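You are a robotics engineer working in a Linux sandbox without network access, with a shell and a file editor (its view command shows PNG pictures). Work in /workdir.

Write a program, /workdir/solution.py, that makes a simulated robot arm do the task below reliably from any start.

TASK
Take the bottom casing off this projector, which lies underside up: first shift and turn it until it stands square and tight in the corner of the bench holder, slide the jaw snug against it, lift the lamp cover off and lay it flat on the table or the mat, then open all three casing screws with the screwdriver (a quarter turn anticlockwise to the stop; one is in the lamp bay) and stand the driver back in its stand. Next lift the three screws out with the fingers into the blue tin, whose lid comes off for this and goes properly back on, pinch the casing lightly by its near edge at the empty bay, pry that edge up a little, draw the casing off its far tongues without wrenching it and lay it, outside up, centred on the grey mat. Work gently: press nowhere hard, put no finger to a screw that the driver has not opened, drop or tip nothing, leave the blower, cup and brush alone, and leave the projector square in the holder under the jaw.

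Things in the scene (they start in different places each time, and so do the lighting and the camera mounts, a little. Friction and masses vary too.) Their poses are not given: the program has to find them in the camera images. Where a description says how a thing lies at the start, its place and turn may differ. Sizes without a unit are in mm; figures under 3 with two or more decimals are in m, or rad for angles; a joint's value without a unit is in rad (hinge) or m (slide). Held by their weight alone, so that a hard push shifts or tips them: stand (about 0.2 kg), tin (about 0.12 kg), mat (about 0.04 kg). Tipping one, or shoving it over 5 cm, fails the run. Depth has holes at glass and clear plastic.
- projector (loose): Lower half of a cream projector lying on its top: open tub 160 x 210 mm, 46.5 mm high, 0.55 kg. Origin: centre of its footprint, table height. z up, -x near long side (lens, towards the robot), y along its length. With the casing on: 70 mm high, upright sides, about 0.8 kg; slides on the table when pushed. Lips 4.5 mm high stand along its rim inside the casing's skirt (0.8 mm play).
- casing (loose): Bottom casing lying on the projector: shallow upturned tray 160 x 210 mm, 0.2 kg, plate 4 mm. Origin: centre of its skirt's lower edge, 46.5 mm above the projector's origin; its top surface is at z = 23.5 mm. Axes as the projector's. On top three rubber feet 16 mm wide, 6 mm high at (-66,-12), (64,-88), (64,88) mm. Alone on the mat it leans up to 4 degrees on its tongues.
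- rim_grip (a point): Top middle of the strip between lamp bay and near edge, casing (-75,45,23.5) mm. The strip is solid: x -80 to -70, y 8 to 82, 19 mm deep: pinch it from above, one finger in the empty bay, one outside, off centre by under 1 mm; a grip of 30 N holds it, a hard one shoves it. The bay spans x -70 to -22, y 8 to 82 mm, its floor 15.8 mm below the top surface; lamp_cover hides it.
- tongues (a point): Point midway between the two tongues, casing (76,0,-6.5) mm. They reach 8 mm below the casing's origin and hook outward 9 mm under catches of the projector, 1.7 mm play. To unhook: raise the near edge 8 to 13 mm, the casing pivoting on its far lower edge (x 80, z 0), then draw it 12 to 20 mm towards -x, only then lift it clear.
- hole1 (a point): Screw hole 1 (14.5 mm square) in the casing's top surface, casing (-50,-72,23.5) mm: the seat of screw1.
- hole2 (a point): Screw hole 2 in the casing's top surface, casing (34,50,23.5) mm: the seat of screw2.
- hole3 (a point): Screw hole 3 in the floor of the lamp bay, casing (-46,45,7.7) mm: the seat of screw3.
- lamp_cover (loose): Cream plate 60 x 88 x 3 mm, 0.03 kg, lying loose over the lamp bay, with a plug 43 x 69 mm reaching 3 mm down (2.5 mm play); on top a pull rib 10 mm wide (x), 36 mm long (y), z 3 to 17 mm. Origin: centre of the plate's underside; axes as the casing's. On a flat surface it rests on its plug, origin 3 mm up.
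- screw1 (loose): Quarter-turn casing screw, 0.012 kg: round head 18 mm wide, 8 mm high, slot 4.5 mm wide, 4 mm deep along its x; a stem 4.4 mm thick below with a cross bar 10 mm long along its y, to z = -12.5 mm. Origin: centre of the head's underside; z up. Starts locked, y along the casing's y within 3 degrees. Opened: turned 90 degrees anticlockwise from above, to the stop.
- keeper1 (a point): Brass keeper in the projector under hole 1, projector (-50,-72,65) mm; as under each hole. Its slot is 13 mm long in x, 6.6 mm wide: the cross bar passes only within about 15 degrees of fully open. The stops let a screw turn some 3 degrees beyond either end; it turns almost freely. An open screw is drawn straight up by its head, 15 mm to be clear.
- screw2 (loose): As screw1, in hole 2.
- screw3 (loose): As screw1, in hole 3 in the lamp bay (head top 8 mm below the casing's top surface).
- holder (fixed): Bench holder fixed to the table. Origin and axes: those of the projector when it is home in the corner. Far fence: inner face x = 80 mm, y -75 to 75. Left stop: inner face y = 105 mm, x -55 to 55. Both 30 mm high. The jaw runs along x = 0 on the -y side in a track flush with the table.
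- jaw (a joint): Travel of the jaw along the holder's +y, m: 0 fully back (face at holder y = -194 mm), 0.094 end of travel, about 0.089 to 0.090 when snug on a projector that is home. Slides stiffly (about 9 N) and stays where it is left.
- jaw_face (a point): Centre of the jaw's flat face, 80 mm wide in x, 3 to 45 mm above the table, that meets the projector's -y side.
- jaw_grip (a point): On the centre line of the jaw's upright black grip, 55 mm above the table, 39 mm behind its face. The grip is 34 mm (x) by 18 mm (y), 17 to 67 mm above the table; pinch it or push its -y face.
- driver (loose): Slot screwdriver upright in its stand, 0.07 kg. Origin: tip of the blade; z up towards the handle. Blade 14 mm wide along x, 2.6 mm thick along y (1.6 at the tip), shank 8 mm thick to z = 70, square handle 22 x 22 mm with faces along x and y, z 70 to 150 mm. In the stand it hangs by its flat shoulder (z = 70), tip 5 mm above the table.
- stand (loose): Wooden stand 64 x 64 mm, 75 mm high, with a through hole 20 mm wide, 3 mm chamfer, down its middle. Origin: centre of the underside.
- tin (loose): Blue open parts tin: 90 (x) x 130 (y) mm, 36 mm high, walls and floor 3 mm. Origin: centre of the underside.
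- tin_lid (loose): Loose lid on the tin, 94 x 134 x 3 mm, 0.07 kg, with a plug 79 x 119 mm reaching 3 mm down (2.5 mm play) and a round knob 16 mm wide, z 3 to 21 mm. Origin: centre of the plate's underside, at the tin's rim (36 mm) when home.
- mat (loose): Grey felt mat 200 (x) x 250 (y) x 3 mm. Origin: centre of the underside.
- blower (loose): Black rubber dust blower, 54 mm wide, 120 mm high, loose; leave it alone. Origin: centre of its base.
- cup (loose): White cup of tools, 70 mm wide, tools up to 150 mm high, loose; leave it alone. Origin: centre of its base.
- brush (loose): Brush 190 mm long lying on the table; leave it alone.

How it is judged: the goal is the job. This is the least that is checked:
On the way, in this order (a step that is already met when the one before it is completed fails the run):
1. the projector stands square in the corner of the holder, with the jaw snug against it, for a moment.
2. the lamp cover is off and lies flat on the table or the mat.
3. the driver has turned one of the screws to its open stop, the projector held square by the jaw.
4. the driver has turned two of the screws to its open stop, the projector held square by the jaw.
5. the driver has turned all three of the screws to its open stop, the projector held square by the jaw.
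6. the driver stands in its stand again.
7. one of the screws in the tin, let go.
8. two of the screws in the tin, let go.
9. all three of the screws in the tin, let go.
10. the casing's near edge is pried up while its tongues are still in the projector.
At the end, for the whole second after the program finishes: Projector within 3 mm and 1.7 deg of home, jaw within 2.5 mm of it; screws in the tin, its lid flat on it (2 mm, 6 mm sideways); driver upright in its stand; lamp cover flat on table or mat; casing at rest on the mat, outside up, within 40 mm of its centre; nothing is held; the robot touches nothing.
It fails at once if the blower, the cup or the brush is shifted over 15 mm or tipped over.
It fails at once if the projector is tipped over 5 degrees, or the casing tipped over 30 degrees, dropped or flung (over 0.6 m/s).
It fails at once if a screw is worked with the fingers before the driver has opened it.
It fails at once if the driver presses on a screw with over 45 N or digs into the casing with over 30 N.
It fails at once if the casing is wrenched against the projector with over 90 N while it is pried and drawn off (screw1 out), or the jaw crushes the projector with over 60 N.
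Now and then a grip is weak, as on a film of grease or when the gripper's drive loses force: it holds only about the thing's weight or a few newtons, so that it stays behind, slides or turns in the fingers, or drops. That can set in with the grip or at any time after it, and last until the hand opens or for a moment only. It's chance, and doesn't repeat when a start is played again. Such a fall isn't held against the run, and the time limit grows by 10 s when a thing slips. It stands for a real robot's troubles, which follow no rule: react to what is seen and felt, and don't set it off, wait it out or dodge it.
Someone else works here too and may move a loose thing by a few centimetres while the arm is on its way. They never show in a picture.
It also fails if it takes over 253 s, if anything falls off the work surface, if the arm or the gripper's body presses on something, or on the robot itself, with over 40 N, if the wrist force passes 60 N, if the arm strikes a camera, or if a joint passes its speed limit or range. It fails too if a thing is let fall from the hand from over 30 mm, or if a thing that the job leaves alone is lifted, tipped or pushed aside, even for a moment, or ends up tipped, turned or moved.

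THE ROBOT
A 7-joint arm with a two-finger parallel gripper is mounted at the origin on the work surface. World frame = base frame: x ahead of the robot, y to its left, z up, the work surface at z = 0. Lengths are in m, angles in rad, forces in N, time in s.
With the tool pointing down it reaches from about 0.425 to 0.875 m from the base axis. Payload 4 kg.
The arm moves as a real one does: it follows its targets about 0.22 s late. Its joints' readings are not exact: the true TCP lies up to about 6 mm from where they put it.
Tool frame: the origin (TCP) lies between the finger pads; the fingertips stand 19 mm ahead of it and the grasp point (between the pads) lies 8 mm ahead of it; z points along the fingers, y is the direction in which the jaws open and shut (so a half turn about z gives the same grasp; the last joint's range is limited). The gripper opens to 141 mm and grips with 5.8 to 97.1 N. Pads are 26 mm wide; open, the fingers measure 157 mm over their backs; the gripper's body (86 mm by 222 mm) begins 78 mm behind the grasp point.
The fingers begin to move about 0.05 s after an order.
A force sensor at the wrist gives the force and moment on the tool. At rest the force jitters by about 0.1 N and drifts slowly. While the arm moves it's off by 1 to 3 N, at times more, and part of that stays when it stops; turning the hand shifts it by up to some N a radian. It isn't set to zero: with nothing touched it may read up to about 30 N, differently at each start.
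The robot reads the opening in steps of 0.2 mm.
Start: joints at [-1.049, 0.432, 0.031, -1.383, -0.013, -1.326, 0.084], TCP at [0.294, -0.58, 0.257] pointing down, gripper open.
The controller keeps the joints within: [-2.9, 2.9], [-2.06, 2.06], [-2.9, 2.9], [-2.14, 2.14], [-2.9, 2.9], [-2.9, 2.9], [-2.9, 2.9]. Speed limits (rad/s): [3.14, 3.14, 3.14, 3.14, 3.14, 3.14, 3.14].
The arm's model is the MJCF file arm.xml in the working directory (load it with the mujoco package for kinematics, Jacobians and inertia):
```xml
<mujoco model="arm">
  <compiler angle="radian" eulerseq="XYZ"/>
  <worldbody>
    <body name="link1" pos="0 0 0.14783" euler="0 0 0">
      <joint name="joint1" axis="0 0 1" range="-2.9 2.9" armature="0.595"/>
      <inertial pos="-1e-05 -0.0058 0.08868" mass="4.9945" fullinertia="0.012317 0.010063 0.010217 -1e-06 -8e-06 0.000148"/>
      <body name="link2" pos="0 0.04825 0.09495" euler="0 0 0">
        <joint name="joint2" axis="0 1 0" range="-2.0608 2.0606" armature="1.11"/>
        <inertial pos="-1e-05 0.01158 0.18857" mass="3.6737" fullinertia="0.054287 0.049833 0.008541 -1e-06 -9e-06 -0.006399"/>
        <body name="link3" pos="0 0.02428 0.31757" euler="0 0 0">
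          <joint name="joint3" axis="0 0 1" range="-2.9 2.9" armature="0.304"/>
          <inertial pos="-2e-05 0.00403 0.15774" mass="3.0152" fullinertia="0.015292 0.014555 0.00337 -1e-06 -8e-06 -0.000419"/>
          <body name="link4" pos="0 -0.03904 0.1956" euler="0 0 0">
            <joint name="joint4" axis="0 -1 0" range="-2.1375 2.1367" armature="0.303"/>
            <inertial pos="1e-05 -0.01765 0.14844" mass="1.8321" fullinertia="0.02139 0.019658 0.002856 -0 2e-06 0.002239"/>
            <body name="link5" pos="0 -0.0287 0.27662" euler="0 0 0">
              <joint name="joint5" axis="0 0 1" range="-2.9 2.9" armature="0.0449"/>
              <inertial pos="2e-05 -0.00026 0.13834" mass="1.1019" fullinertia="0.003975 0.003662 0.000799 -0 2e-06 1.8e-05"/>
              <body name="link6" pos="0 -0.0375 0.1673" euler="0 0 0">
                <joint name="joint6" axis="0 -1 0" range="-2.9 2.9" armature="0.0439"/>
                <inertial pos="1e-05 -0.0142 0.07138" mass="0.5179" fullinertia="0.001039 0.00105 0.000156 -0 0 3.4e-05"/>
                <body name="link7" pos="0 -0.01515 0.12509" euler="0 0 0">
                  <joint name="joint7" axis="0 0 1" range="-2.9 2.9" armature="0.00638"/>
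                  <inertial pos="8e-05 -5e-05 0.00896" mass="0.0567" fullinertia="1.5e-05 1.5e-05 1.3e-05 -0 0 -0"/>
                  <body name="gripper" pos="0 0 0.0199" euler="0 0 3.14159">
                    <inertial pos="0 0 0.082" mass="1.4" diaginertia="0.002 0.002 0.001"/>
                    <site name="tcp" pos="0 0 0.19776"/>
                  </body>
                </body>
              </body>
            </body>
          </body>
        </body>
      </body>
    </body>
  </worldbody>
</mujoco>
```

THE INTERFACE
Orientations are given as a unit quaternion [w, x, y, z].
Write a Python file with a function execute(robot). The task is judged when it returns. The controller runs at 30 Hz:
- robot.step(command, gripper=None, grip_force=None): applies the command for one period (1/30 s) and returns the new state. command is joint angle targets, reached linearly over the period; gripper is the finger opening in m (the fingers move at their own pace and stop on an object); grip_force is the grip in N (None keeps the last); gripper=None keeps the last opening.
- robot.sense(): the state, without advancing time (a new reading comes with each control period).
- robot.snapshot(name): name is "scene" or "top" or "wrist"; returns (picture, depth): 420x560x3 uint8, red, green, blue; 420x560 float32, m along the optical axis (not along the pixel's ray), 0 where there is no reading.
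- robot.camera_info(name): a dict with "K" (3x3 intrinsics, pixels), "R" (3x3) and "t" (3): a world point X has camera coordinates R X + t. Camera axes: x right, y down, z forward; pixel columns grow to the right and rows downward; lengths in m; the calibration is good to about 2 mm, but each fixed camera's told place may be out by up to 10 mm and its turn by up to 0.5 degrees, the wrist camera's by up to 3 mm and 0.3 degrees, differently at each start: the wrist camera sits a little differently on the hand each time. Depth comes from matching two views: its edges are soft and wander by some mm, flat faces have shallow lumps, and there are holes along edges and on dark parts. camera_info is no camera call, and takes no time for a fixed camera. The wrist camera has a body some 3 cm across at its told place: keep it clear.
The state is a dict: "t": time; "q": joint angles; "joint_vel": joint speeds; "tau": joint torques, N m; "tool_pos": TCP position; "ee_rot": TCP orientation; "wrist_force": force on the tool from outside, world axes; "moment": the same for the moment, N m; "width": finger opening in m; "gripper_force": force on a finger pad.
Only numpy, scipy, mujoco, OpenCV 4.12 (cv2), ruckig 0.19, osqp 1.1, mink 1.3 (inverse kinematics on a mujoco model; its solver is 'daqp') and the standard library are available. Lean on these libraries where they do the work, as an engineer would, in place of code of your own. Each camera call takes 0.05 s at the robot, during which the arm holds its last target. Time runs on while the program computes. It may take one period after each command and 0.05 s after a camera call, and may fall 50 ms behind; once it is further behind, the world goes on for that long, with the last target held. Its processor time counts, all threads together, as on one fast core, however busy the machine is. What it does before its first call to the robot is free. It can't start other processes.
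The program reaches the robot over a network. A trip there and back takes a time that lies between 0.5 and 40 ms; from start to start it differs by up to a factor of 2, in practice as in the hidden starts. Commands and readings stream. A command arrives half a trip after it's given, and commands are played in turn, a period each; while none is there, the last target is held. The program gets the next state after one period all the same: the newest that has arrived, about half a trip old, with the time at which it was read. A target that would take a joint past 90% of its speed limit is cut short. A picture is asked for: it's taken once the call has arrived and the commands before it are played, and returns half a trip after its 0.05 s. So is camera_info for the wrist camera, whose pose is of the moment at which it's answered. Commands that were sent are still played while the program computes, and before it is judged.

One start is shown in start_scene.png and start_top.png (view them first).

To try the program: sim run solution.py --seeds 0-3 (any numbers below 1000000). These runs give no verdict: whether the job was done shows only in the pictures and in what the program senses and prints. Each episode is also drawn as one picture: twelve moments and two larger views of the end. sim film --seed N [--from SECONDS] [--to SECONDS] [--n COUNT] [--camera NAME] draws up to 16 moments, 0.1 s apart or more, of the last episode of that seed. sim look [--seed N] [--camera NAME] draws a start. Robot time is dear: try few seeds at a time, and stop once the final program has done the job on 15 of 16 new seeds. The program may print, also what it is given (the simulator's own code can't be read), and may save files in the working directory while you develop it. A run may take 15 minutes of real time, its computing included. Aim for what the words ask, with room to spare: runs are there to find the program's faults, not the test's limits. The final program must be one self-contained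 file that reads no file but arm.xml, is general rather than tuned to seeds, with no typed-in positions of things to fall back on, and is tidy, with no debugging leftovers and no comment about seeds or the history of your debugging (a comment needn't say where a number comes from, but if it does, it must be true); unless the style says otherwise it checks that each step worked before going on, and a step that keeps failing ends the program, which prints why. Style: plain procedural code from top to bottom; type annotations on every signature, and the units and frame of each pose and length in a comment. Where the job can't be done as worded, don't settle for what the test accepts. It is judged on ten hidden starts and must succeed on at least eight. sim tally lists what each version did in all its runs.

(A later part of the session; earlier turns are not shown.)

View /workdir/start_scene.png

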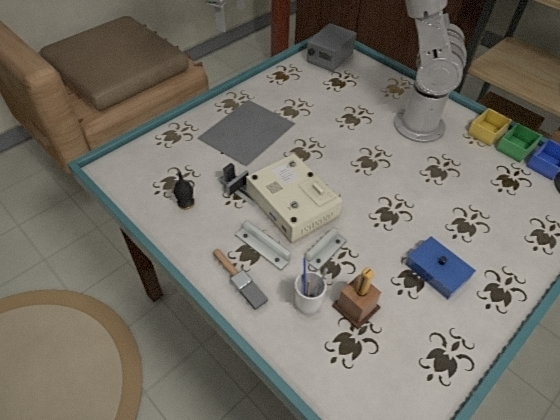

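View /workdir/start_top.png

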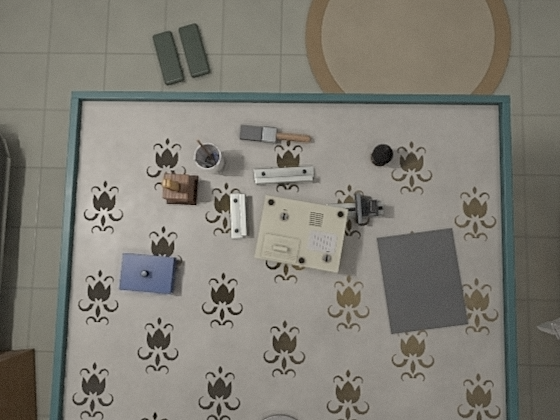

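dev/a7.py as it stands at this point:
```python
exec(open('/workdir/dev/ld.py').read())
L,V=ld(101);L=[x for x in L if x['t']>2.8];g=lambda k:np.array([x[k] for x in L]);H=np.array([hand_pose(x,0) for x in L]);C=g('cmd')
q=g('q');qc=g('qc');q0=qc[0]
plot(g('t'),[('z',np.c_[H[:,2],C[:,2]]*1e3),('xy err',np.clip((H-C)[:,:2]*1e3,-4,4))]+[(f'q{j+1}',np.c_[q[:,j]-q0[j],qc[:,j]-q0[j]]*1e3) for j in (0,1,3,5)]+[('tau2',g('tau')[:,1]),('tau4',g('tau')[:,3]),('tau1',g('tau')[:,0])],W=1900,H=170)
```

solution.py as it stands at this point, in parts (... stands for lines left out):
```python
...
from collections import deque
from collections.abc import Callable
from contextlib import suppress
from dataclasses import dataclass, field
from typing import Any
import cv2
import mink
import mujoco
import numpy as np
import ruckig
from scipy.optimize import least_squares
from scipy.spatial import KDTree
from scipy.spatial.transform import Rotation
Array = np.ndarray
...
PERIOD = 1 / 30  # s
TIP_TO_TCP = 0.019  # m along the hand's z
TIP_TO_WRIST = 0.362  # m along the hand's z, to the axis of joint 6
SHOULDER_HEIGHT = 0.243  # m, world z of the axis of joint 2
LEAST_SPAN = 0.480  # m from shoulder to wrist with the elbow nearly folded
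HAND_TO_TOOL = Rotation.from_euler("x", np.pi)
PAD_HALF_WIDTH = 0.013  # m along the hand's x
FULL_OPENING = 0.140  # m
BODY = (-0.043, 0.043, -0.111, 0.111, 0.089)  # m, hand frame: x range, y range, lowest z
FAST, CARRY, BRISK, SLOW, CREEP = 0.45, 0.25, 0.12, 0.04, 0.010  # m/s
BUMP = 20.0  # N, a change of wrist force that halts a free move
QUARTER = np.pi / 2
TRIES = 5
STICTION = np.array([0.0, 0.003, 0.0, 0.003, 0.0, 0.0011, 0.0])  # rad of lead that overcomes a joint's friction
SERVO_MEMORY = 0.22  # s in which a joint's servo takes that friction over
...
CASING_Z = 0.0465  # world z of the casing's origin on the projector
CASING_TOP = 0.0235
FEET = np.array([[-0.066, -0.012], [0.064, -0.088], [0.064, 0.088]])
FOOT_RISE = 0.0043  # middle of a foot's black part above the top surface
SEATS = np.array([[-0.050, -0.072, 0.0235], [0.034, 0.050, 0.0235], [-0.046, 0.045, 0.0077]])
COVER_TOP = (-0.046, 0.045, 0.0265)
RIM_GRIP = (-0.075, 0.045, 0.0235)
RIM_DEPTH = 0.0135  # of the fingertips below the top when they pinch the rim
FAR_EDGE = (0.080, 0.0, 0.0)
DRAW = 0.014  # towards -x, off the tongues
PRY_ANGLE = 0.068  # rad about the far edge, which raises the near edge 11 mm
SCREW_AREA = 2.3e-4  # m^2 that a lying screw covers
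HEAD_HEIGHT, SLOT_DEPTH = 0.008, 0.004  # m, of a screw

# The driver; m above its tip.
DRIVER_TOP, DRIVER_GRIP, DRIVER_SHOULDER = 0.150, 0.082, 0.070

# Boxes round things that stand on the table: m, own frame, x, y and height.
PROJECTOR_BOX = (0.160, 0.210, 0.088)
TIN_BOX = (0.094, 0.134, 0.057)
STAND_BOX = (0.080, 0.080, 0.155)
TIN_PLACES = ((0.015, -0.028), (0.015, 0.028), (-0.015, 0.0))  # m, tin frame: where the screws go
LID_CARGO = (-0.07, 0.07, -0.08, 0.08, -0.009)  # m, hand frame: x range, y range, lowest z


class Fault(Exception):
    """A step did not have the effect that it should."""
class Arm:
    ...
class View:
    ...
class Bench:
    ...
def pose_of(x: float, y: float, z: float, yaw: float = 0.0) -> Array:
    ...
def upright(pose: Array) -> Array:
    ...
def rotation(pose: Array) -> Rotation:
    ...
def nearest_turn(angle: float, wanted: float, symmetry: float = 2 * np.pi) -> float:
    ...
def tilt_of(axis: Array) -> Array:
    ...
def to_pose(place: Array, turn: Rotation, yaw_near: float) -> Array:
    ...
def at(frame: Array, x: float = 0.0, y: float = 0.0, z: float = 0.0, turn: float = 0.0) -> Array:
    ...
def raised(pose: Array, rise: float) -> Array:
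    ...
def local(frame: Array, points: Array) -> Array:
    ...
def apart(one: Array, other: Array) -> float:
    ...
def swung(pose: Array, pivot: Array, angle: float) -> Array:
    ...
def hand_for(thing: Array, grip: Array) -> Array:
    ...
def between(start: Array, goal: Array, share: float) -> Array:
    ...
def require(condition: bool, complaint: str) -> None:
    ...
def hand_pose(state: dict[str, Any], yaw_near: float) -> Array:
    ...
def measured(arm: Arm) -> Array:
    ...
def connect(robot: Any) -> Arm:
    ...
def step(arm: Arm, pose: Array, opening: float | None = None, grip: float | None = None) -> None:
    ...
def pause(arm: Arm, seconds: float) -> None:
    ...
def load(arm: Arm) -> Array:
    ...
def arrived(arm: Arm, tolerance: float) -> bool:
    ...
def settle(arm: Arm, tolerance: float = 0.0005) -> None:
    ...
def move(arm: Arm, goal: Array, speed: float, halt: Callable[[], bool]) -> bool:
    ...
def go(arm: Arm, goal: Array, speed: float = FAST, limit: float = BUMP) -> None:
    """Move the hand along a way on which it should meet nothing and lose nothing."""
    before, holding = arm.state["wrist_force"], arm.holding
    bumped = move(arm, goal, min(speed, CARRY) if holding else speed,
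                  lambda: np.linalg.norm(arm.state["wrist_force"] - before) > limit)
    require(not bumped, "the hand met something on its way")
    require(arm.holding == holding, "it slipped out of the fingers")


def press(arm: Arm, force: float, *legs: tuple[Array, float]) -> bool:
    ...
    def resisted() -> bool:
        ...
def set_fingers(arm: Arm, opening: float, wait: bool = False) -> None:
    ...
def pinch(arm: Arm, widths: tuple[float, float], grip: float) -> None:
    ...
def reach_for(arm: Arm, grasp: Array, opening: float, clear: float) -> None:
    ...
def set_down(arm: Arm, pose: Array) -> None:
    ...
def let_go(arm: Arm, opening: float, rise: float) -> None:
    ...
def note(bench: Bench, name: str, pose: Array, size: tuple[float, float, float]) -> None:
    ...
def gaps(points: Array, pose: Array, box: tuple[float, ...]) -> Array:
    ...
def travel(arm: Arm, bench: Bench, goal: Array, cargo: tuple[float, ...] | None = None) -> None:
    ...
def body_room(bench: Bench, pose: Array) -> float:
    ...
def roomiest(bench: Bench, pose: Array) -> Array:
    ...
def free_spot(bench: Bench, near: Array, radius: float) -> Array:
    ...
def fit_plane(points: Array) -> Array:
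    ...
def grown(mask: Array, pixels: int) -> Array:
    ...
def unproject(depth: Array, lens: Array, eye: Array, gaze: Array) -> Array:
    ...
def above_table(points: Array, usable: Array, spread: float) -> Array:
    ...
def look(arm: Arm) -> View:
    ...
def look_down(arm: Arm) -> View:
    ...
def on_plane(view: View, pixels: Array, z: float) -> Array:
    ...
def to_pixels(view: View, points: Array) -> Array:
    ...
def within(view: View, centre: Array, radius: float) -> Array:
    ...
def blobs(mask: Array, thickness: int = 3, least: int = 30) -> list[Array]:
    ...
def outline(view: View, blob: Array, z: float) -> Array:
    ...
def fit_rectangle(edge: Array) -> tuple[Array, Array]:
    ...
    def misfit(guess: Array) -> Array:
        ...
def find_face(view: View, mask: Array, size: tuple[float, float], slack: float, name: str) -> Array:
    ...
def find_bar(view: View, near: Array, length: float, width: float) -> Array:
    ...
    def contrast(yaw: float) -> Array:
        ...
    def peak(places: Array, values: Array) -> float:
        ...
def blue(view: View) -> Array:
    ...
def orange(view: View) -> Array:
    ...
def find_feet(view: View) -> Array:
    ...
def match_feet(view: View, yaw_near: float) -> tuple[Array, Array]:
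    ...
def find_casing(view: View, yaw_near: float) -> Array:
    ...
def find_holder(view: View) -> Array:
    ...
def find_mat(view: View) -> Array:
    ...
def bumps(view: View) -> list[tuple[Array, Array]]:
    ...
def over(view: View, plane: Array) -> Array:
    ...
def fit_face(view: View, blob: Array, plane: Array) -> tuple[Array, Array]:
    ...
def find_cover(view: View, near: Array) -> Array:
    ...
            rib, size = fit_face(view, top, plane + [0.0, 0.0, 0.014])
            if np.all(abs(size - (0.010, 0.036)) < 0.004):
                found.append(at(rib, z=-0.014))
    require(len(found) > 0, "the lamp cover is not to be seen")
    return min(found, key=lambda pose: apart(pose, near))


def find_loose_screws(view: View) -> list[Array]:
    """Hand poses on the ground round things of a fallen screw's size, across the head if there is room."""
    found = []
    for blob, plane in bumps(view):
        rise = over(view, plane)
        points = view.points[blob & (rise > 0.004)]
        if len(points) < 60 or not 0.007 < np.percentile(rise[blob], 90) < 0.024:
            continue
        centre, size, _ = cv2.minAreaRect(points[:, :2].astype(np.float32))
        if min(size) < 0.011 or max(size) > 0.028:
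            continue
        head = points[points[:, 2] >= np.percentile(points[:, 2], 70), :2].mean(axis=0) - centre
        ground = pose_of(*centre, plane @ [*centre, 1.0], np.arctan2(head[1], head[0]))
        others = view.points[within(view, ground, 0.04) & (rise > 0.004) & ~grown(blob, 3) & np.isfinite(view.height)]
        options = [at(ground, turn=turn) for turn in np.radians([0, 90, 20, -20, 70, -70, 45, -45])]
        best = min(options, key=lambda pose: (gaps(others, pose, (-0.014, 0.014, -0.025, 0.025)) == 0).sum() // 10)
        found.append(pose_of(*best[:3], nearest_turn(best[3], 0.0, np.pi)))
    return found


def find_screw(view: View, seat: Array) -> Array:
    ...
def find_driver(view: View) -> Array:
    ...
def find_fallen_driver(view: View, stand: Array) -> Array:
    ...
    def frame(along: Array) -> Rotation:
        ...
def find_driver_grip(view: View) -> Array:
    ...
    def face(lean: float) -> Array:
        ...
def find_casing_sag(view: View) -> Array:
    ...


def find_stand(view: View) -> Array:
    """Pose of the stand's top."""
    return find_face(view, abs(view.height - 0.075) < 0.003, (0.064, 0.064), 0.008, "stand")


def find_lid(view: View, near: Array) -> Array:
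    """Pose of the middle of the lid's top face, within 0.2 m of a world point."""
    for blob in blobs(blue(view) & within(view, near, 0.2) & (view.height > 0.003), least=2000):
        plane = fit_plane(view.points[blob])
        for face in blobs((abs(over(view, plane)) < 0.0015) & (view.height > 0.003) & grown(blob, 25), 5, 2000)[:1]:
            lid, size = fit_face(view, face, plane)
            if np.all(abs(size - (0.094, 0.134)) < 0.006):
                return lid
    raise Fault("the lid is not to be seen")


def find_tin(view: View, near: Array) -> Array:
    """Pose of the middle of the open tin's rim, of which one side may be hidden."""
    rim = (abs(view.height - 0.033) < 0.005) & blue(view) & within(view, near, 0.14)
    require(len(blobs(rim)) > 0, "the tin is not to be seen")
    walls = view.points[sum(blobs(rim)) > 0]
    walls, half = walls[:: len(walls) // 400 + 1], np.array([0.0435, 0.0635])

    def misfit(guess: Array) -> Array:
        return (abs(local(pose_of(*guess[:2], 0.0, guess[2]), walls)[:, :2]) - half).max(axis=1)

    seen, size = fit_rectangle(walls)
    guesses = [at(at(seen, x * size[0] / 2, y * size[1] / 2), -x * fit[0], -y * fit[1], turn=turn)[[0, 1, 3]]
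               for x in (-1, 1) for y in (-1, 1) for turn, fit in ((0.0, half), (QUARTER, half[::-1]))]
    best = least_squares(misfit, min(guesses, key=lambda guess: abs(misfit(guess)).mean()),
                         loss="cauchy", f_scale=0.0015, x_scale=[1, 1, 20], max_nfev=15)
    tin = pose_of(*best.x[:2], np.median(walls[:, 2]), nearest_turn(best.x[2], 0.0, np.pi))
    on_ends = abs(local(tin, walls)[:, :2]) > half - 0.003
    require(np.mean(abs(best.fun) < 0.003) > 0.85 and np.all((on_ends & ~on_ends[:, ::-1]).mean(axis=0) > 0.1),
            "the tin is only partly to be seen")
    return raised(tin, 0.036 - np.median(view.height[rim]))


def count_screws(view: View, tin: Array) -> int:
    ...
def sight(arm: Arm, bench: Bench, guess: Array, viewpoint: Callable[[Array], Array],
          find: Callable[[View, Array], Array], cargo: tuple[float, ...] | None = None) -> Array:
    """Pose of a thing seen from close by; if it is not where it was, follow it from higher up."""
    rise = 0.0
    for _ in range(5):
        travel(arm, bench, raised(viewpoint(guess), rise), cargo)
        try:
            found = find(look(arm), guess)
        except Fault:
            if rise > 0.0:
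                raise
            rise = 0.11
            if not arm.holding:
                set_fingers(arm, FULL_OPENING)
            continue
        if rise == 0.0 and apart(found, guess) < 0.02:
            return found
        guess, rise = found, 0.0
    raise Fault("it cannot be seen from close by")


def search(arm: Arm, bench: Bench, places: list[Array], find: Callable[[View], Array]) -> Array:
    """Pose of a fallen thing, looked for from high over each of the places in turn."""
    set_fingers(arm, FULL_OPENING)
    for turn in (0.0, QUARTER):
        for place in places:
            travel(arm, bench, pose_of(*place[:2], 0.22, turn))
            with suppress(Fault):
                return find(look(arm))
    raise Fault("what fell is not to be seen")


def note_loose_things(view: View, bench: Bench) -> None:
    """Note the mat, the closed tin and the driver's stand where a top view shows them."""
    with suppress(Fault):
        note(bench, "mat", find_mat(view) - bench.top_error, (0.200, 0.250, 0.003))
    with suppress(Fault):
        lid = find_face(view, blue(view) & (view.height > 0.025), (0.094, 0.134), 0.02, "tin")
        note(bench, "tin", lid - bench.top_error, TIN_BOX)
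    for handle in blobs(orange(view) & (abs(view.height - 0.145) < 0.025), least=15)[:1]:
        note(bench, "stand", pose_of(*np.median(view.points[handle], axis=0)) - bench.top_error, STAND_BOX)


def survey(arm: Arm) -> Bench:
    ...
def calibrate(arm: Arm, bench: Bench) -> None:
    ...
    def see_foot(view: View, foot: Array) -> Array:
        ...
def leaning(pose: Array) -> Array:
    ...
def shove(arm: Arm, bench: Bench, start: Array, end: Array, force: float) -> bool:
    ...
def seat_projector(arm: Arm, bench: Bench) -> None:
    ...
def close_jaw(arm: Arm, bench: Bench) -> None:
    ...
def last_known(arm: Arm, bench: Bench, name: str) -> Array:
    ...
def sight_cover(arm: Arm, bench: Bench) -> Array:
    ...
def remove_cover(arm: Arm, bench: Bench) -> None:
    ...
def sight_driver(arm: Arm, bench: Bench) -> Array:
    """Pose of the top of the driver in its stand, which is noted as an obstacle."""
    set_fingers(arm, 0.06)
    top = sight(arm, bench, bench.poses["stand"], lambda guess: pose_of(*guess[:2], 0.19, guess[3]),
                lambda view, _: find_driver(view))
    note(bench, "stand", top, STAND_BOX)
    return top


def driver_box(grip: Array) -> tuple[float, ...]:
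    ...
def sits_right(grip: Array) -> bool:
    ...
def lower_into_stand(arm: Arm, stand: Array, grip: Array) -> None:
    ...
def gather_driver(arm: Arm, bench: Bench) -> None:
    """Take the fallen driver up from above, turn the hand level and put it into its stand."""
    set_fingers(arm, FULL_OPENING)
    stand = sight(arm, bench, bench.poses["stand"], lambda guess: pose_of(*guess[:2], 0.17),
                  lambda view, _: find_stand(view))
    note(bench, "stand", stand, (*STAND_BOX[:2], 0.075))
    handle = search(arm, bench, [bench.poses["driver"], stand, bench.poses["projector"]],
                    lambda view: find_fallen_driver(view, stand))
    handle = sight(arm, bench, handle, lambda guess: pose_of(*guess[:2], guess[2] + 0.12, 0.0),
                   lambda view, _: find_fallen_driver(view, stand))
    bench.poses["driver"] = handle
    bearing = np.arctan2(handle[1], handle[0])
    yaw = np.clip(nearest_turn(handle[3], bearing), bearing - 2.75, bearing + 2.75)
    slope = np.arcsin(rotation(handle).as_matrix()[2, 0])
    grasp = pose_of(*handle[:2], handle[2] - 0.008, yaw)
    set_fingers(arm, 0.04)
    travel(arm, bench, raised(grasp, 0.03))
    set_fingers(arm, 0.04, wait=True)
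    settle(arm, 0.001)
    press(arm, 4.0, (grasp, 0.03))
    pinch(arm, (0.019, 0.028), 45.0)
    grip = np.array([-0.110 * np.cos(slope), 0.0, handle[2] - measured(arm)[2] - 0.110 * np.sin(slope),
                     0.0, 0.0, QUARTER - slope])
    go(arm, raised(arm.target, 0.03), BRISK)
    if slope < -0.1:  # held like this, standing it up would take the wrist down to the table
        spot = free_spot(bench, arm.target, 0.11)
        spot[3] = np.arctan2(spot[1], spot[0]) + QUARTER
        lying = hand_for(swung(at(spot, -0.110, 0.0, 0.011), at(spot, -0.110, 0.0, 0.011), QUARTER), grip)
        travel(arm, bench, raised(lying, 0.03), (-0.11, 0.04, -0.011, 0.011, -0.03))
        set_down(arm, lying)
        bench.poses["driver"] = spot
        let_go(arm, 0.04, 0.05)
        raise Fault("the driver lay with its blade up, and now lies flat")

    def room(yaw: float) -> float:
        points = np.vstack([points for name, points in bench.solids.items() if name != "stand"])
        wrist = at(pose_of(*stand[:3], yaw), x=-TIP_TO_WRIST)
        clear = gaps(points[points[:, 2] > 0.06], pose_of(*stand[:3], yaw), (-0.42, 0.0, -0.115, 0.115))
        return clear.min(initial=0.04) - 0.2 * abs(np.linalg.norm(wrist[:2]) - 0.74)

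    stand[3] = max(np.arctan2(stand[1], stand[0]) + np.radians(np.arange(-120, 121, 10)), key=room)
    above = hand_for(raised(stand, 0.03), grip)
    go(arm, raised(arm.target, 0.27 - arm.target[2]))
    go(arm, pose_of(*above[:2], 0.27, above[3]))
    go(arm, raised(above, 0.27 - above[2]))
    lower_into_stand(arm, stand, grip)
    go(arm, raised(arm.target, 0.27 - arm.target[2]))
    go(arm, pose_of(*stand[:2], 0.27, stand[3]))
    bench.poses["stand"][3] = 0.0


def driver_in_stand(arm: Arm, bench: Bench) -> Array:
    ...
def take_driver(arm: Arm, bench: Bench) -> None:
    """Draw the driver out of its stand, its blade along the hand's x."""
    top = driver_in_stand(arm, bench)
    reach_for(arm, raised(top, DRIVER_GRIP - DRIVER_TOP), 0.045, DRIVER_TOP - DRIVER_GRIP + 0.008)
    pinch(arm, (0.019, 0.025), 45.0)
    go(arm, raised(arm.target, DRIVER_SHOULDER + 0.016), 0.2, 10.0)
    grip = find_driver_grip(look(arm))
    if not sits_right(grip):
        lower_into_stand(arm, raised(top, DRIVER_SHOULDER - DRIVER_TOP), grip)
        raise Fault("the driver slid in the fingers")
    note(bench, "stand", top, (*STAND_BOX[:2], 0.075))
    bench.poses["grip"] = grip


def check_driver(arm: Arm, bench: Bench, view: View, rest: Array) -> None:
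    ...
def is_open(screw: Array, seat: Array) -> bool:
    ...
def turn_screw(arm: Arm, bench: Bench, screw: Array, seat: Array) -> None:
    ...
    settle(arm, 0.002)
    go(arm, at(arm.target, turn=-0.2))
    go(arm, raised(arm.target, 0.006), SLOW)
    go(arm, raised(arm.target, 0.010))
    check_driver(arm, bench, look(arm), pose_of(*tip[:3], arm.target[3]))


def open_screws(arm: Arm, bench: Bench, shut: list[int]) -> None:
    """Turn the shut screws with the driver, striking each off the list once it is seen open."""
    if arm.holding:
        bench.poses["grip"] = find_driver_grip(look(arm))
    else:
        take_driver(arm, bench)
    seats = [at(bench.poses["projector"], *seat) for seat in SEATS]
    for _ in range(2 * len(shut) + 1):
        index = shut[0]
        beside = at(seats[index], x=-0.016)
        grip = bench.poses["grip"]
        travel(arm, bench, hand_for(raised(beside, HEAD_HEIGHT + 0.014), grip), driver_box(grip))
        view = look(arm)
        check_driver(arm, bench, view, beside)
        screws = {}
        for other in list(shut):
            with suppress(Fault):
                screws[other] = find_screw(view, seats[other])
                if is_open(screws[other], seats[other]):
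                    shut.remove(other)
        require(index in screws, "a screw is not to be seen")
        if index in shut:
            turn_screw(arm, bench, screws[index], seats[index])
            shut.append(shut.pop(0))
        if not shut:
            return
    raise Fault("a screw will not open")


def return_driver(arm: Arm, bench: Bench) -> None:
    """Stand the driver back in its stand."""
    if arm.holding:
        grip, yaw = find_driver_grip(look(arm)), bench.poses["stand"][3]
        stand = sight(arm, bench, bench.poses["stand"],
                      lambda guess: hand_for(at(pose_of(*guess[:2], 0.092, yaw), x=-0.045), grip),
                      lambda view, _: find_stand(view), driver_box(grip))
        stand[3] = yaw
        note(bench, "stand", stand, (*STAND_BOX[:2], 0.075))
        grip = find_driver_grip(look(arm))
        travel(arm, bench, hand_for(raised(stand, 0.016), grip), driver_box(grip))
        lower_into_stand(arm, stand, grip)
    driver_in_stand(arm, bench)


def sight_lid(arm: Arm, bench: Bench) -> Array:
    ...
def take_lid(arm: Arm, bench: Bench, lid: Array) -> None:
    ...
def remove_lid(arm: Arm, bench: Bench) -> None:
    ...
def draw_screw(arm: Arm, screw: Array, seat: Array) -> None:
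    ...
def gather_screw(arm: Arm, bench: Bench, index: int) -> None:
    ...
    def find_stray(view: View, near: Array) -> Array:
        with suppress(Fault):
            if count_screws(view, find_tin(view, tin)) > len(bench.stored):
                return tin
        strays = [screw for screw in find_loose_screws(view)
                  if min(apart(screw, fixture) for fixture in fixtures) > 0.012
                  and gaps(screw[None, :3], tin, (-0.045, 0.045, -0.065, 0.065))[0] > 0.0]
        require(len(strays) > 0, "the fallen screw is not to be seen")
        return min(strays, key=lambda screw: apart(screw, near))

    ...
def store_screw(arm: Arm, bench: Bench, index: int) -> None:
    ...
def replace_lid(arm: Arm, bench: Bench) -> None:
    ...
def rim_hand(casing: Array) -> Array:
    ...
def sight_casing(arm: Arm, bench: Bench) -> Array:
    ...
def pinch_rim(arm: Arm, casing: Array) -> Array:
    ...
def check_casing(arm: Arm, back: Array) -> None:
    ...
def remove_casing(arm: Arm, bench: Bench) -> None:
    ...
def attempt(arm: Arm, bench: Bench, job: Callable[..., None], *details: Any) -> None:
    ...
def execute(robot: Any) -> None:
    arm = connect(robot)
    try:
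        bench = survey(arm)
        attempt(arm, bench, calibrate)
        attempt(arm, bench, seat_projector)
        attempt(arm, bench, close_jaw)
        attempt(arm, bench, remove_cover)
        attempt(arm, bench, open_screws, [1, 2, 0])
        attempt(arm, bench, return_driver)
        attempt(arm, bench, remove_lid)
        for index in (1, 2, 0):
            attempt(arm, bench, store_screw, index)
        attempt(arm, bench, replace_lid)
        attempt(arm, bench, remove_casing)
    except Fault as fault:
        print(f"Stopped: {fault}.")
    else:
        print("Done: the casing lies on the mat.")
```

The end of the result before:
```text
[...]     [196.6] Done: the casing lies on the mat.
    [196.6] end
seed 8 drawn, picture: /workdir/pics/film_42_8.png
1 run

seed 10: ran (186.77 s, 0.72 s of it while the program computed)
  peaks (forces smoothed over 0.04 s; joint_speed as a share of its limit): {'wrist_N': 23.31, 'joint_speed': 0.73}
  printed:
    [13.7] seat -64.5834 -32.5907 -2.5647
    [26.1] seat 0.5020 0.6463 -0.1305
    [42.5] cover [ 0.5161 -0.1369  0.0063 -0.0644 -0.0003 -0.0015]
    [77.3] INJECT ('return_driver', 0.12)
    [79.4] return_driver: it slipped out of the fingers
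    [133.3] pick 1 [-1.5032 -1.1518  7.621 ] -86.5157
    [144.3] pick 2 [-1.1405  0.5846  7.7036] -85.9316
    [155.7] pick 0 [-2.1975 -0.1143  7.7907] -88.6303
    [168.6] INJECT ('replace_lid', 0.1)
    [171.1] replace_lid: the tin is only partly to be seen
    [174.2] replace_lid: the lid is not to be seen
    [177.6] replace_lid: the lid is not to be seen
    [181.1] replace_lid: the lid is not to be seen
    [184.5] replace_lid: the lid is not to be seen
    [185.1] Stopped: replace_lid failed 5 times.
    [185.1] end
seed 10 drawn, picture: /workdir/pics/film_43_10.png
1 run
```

```bash
cd /workdir; python - <<'E'
exec(open('/workdir/dev/ld.py').read())
L,V=ld(10);A=[lab(v,10) for v in V if 167<v.t<175][:4]
L,V=ld(8);A+=[lab(v,8) for v in V if 98<v.t<104 or 116<v.t<128 or 184<v.t<187]
L,V=ld(11);A+=[lab(v,11) for v in V if 52<v.t<60 or 112<v.t<118]
mont(A[:16],4);trace(L,51,60)
E
```

View /workdir/pics/m.png

View /workdir/pics/film_42_8.png

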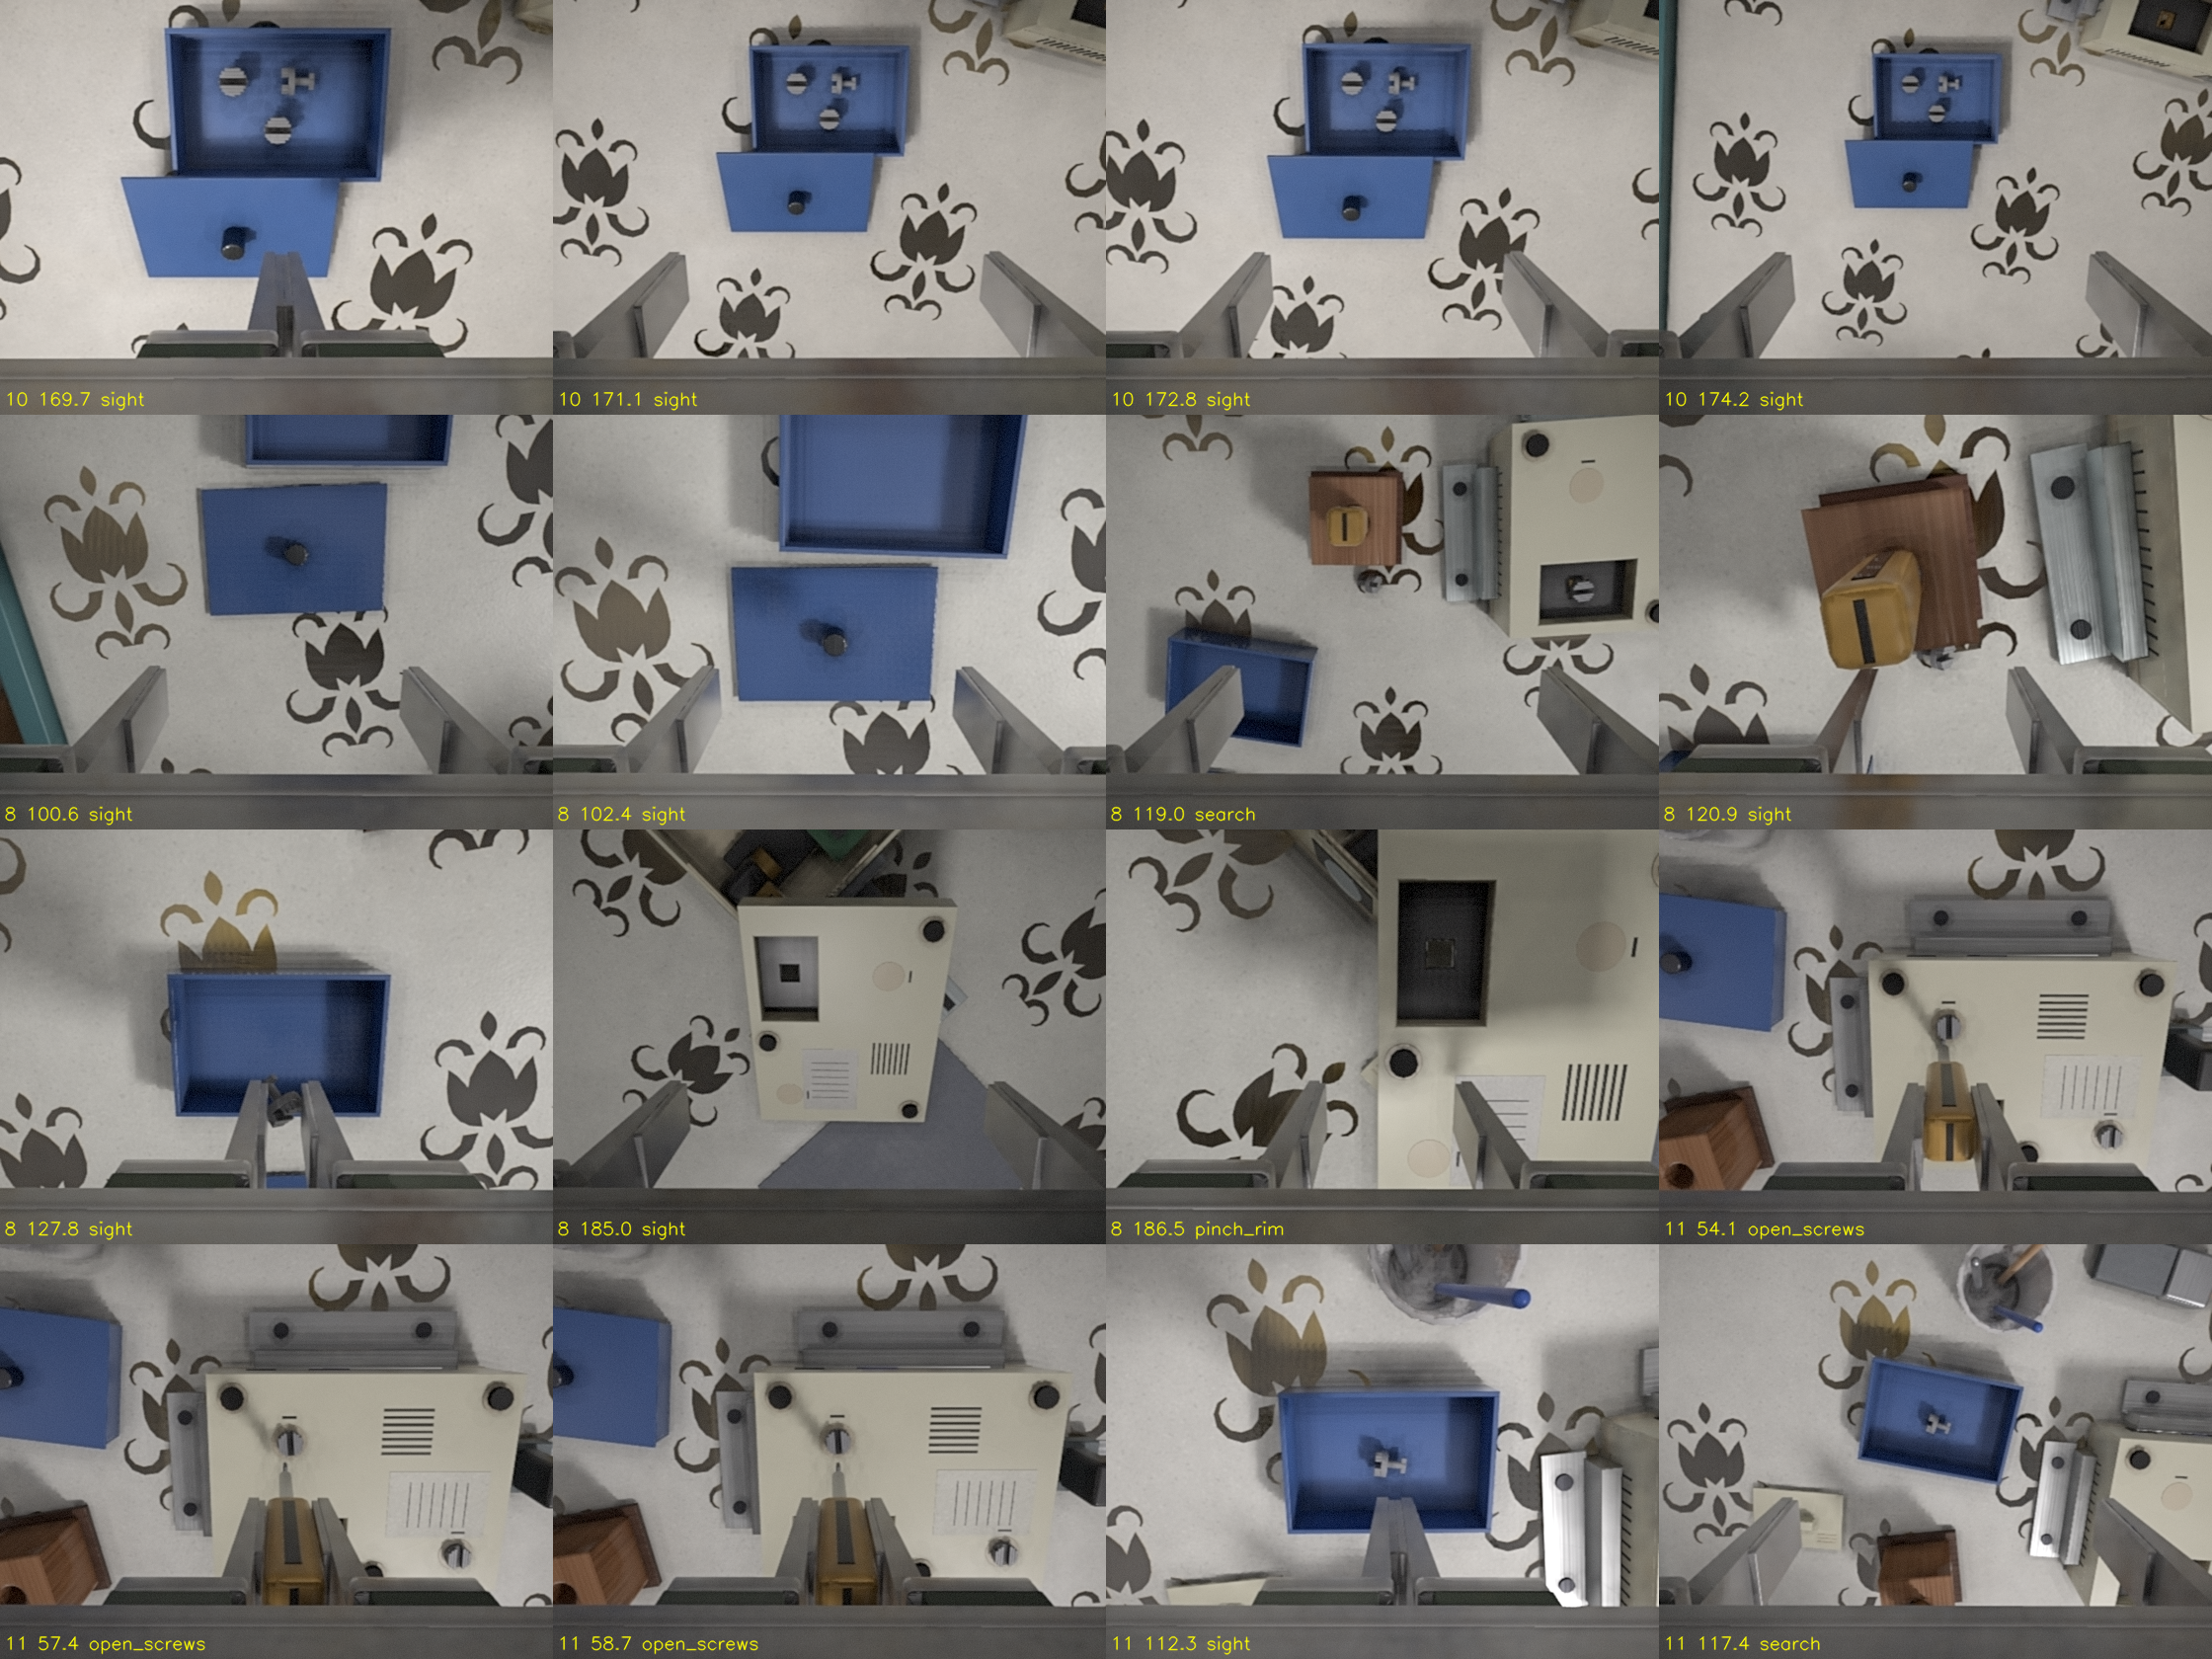

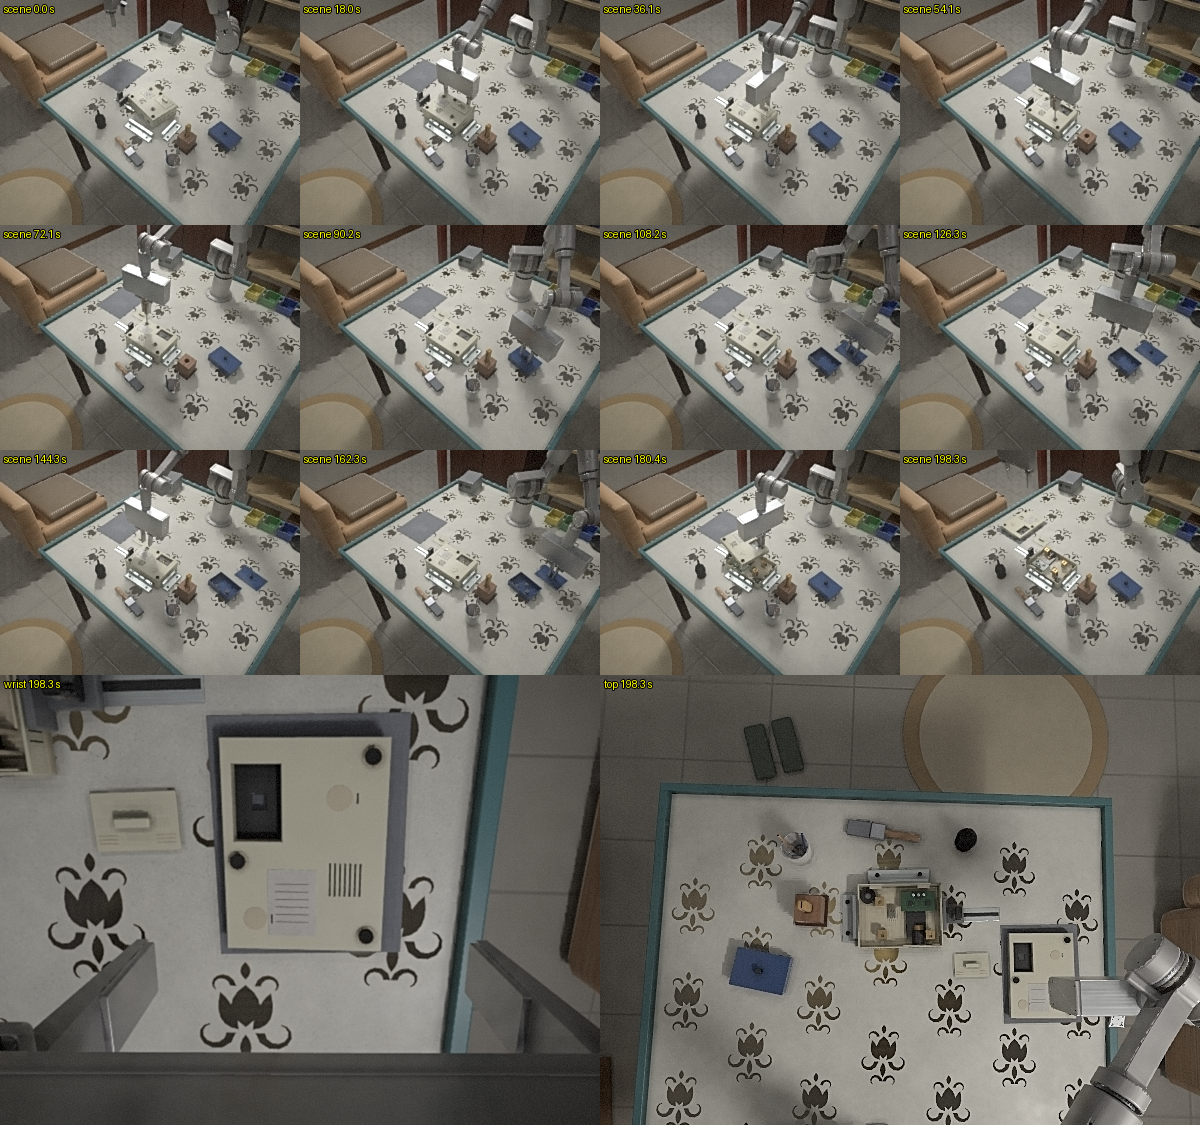

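```bash
cd /workdir; python - <<'E'
exec(open('/workdir/dev/ed.py').read())
cut('def find_lid','def find_tin','''def find_lid(view: View, near: Array) -> Array:
    """Pose of the middle of the lid's top face, within 0.2 m of a world point; it may lean on the tin."""
    for blob in blobs(blue(view) & within(view, near, 0.2) & (view.height > 0.003), least=2000):
        points = view.points[blob][:: blob.sum() // 2000 + 1]
        patches = KDTree(points).query_ball_point(points[::50], 0.02)
        planes = [fit_plane(points[patch]) for patch in patches if len(patch) > 10]
        flush = [abs(points[:, :2] @ plane[:2] + plane[2] - points[:, 2]) < 0.001 for plane in planes]
        for on_it in sorted(flush, key=np.sum, reverse=True)[:13:4]:
            plane = fit_plane(points[on_it])
            level = (abs(over(view, plane)) < 0.0015) & (view.height > 0.003) & grown(blob, 25)
            for face in blobs(level, 9, 2000)[:1]:
                lid, size = fit_face(view, face, plane)
                if np.all(abs(size - (0.094, 0.134)) < 0.006):
                    return lid
    raise Fault("the lid is not to be seen")


''')
rep('''    before, holding = arm.state["wrist_force"], arm.holding
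    bumped = move(arm, goal, min(speed, CARRY) if holding else speed,''','''    require(arm.lost_at is None, "it slipped out of the fingers")
    before = arm.state["wrist_force"]
    bumped = move(arm, goal, min(speed, CARRY) if arm.holding else speed,''')
rep('require(arm.holding == holding, "it','require(arm.lost_at is None, "it')
rep('def find_loose_screws(view: View)','def find_loose_screws(view: View, bench: Bench)')
rep('find_loose_screws(view)\n','find_loose_screws(view, bench)\n')
rep('''        options = [at(ground, turn=turn) for turn in np.radians([0, 90, 20, -20, 70, -70, 45, -45])]
        best = min(options, key=lambda pose: (gaps(others, pose, (-0.014, 0.014, -0.025, 0.025)) == 0).sum() // 10)
''','''        options = [at(ground, turn=turn) for turn in np.radians([0, 90, 20, -20, 70, -70, 45, -45])]
        best = min(options, key=lambda pose: ((gaps(others, pose, (-0.014, 0.014, -0.025, 0.025)) == 0).sum() // 10,
                                              -min(body_room(bench, pose), 0.015)))
''')
rep('STAND_BOX = (0.080, 0.080, 0.155)','STAND_BOX = (0.080, 0.080, 0.075)\nHANDLE_BOX = (0.044, 0.044, 0.155)')
rep('''        note(bench, "stand", pose_of(*np.median(view.points[handle], axis=0)) - bench.top_error, STAND_BOX)
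''','''        top = pose_of(*np.median(view.points[handle], axis=0)) - bench.top_error
        note(bench, "stand", top, STAND_BOX)
        note(bench, "handle", top, HANDLE_BOX)
''')
rep('''    note(bench, "stand", top, STAND_BOX)
    return top''','''    note(bench, "stand", top, STAND_BOX)
    note(bench, "handle", top, HANDLE_BOX)
    return top''')
rep('''    note(bench, "stand", top, (*STAND_BOX[:2], 0.075))
''','''    del bench.solids["handle"]
''')
rep('''    note(bench, "stand", stand, (*STAND_BOX[:2], 0.075))
    handle =''','''    note(bench, "stand", stand, STAND_BOX)
    bench.solids.pop("handle", None)
    handle =''')
rep('(*STAND_BOX[:2], 0.075)','STAND_BOX')
rep('''    set_fingers(arm, FULL_OPENING)
    stand = sight''','''    set_fingers(arm, FULL_OPENING)
    stand = sight''')
save()
exec(open('/workdir/dev/ld.py').read())
L,V=ld(10)
for v in V:
    if 'sight_lid' in v.fn or 169<v.t<172:
        t=time.time()
        try: print(v.t,find_lid(v,v.hand),time.time()-t)
        except Fault as e: print(v.t,e)
for s in (0,3,4,5,6,7,8,10,11):
    L,V=ld(s);v=[v for v in V if v.fn[0]=='open_screws' and v.hand[1]>-0.5 and abs(v.hand[2]-0.174)<0.004][0]
    c=find_casing(v,0);P=local(upright(c),v.points);o=[]
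    for y0,y1 in ((-70,-30),(30,70)):
        m=(P[...,1]*1e3>y0)&(P[...,1]*1e3<y1)&(P[...,0]>0.07)&(P[...,0]<0.11)
        top=m&(abs(v.height-0.030)<0.001);face=m&(v.height>0.035)&(v.height<0.044);f2=m&(v.height>0.052)&(v.height<0.064)
        o+=[np.percentile(P[top][:,0],[2,98])*1e3,np.median(P[face][:,0])*1e3,np.median(P[f2][:,0])*1e3]
    print(s,*[np.round(x,1) for x in o])
E
```

```text
123.975 [ 0.4895  0.2886  0.0391  0.2136  0.0011 -0.0017] 0.04819655418395996
164.7417 [ 0.4384  0.4564  0.006   0.2091  0.002  -0.0007] 0.035097360610961914
169.7083 [ 0.4035  0.3012  0.0245  0.2046  0.0942 -0.4531] 0.03055119514465332
171.0833 [ 0.4038  0.3013  0.0248  0.2044  0.0945 -0.4565] 0.036226511001586914
172.75 [ 0.4035  0.3012  0.0245  0.2037  0.0944 -0.4556] 0.0351259708404541
174.15 [ 0.404   0.3012  0.0248  0.195   0.0954 -0.4521] 0.03779768943786621
176.1833 [ 0.4035  0.3009  0.0244  0.2036  0.0942 -0.4561] 0.03444266319274902
177.6167 [ 0.4041  0.3015  0.0249  0.1966  0.0926 -0.4529] 0.022946596145629883
179.6833 [ 0.4035  0.3013  0.0245  0.2018  0.0937 -0.4557] 0.02924656867980957
181.0833 [ 0.4037  0.3009  0.0247  0.2012  0.0934 -0.4542] 0.022466421127319336
183.1167 [ 0.4036  0.3011  0.0245  0.2014  0.0945 -0.4568] 0.0250546932220459
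184.5167 [ 0.4038  0.3015  0.0247  0.1971  0.0931 -0.4541] 0.023719072341918945
0 [80.2 92.3] 79.8 79.8 [80.4 92.5] 79.4 79.3
3 [80.5 93.3] 79.9 80.0 [80.  93.5] 79.8 79.8
4 [81.2 93.8] 79.5 79.6 [81.  93.9] 79.5 79.3
5 [80.6 92.2] 79.7 79.5 [80.7 92.2] 79.8 79.6
6 [79.8 93. ] 79.3 79.4 [80.7 93.5] 79.4 79.5
7 [80.4 93.3] 80.2 80.2 [80.8 93.4] 80.2 80.0
8 [79.3 92.2] 79.2 79.5 [80.  92.4] 79.4 79.5
10 [80.  92.9] 79.5 79.8 [79.7 92.1] 79.3 79.2
11 [80.  92.2] 79.1 79.2 [80.2 92.3] 79.4 79.4
```

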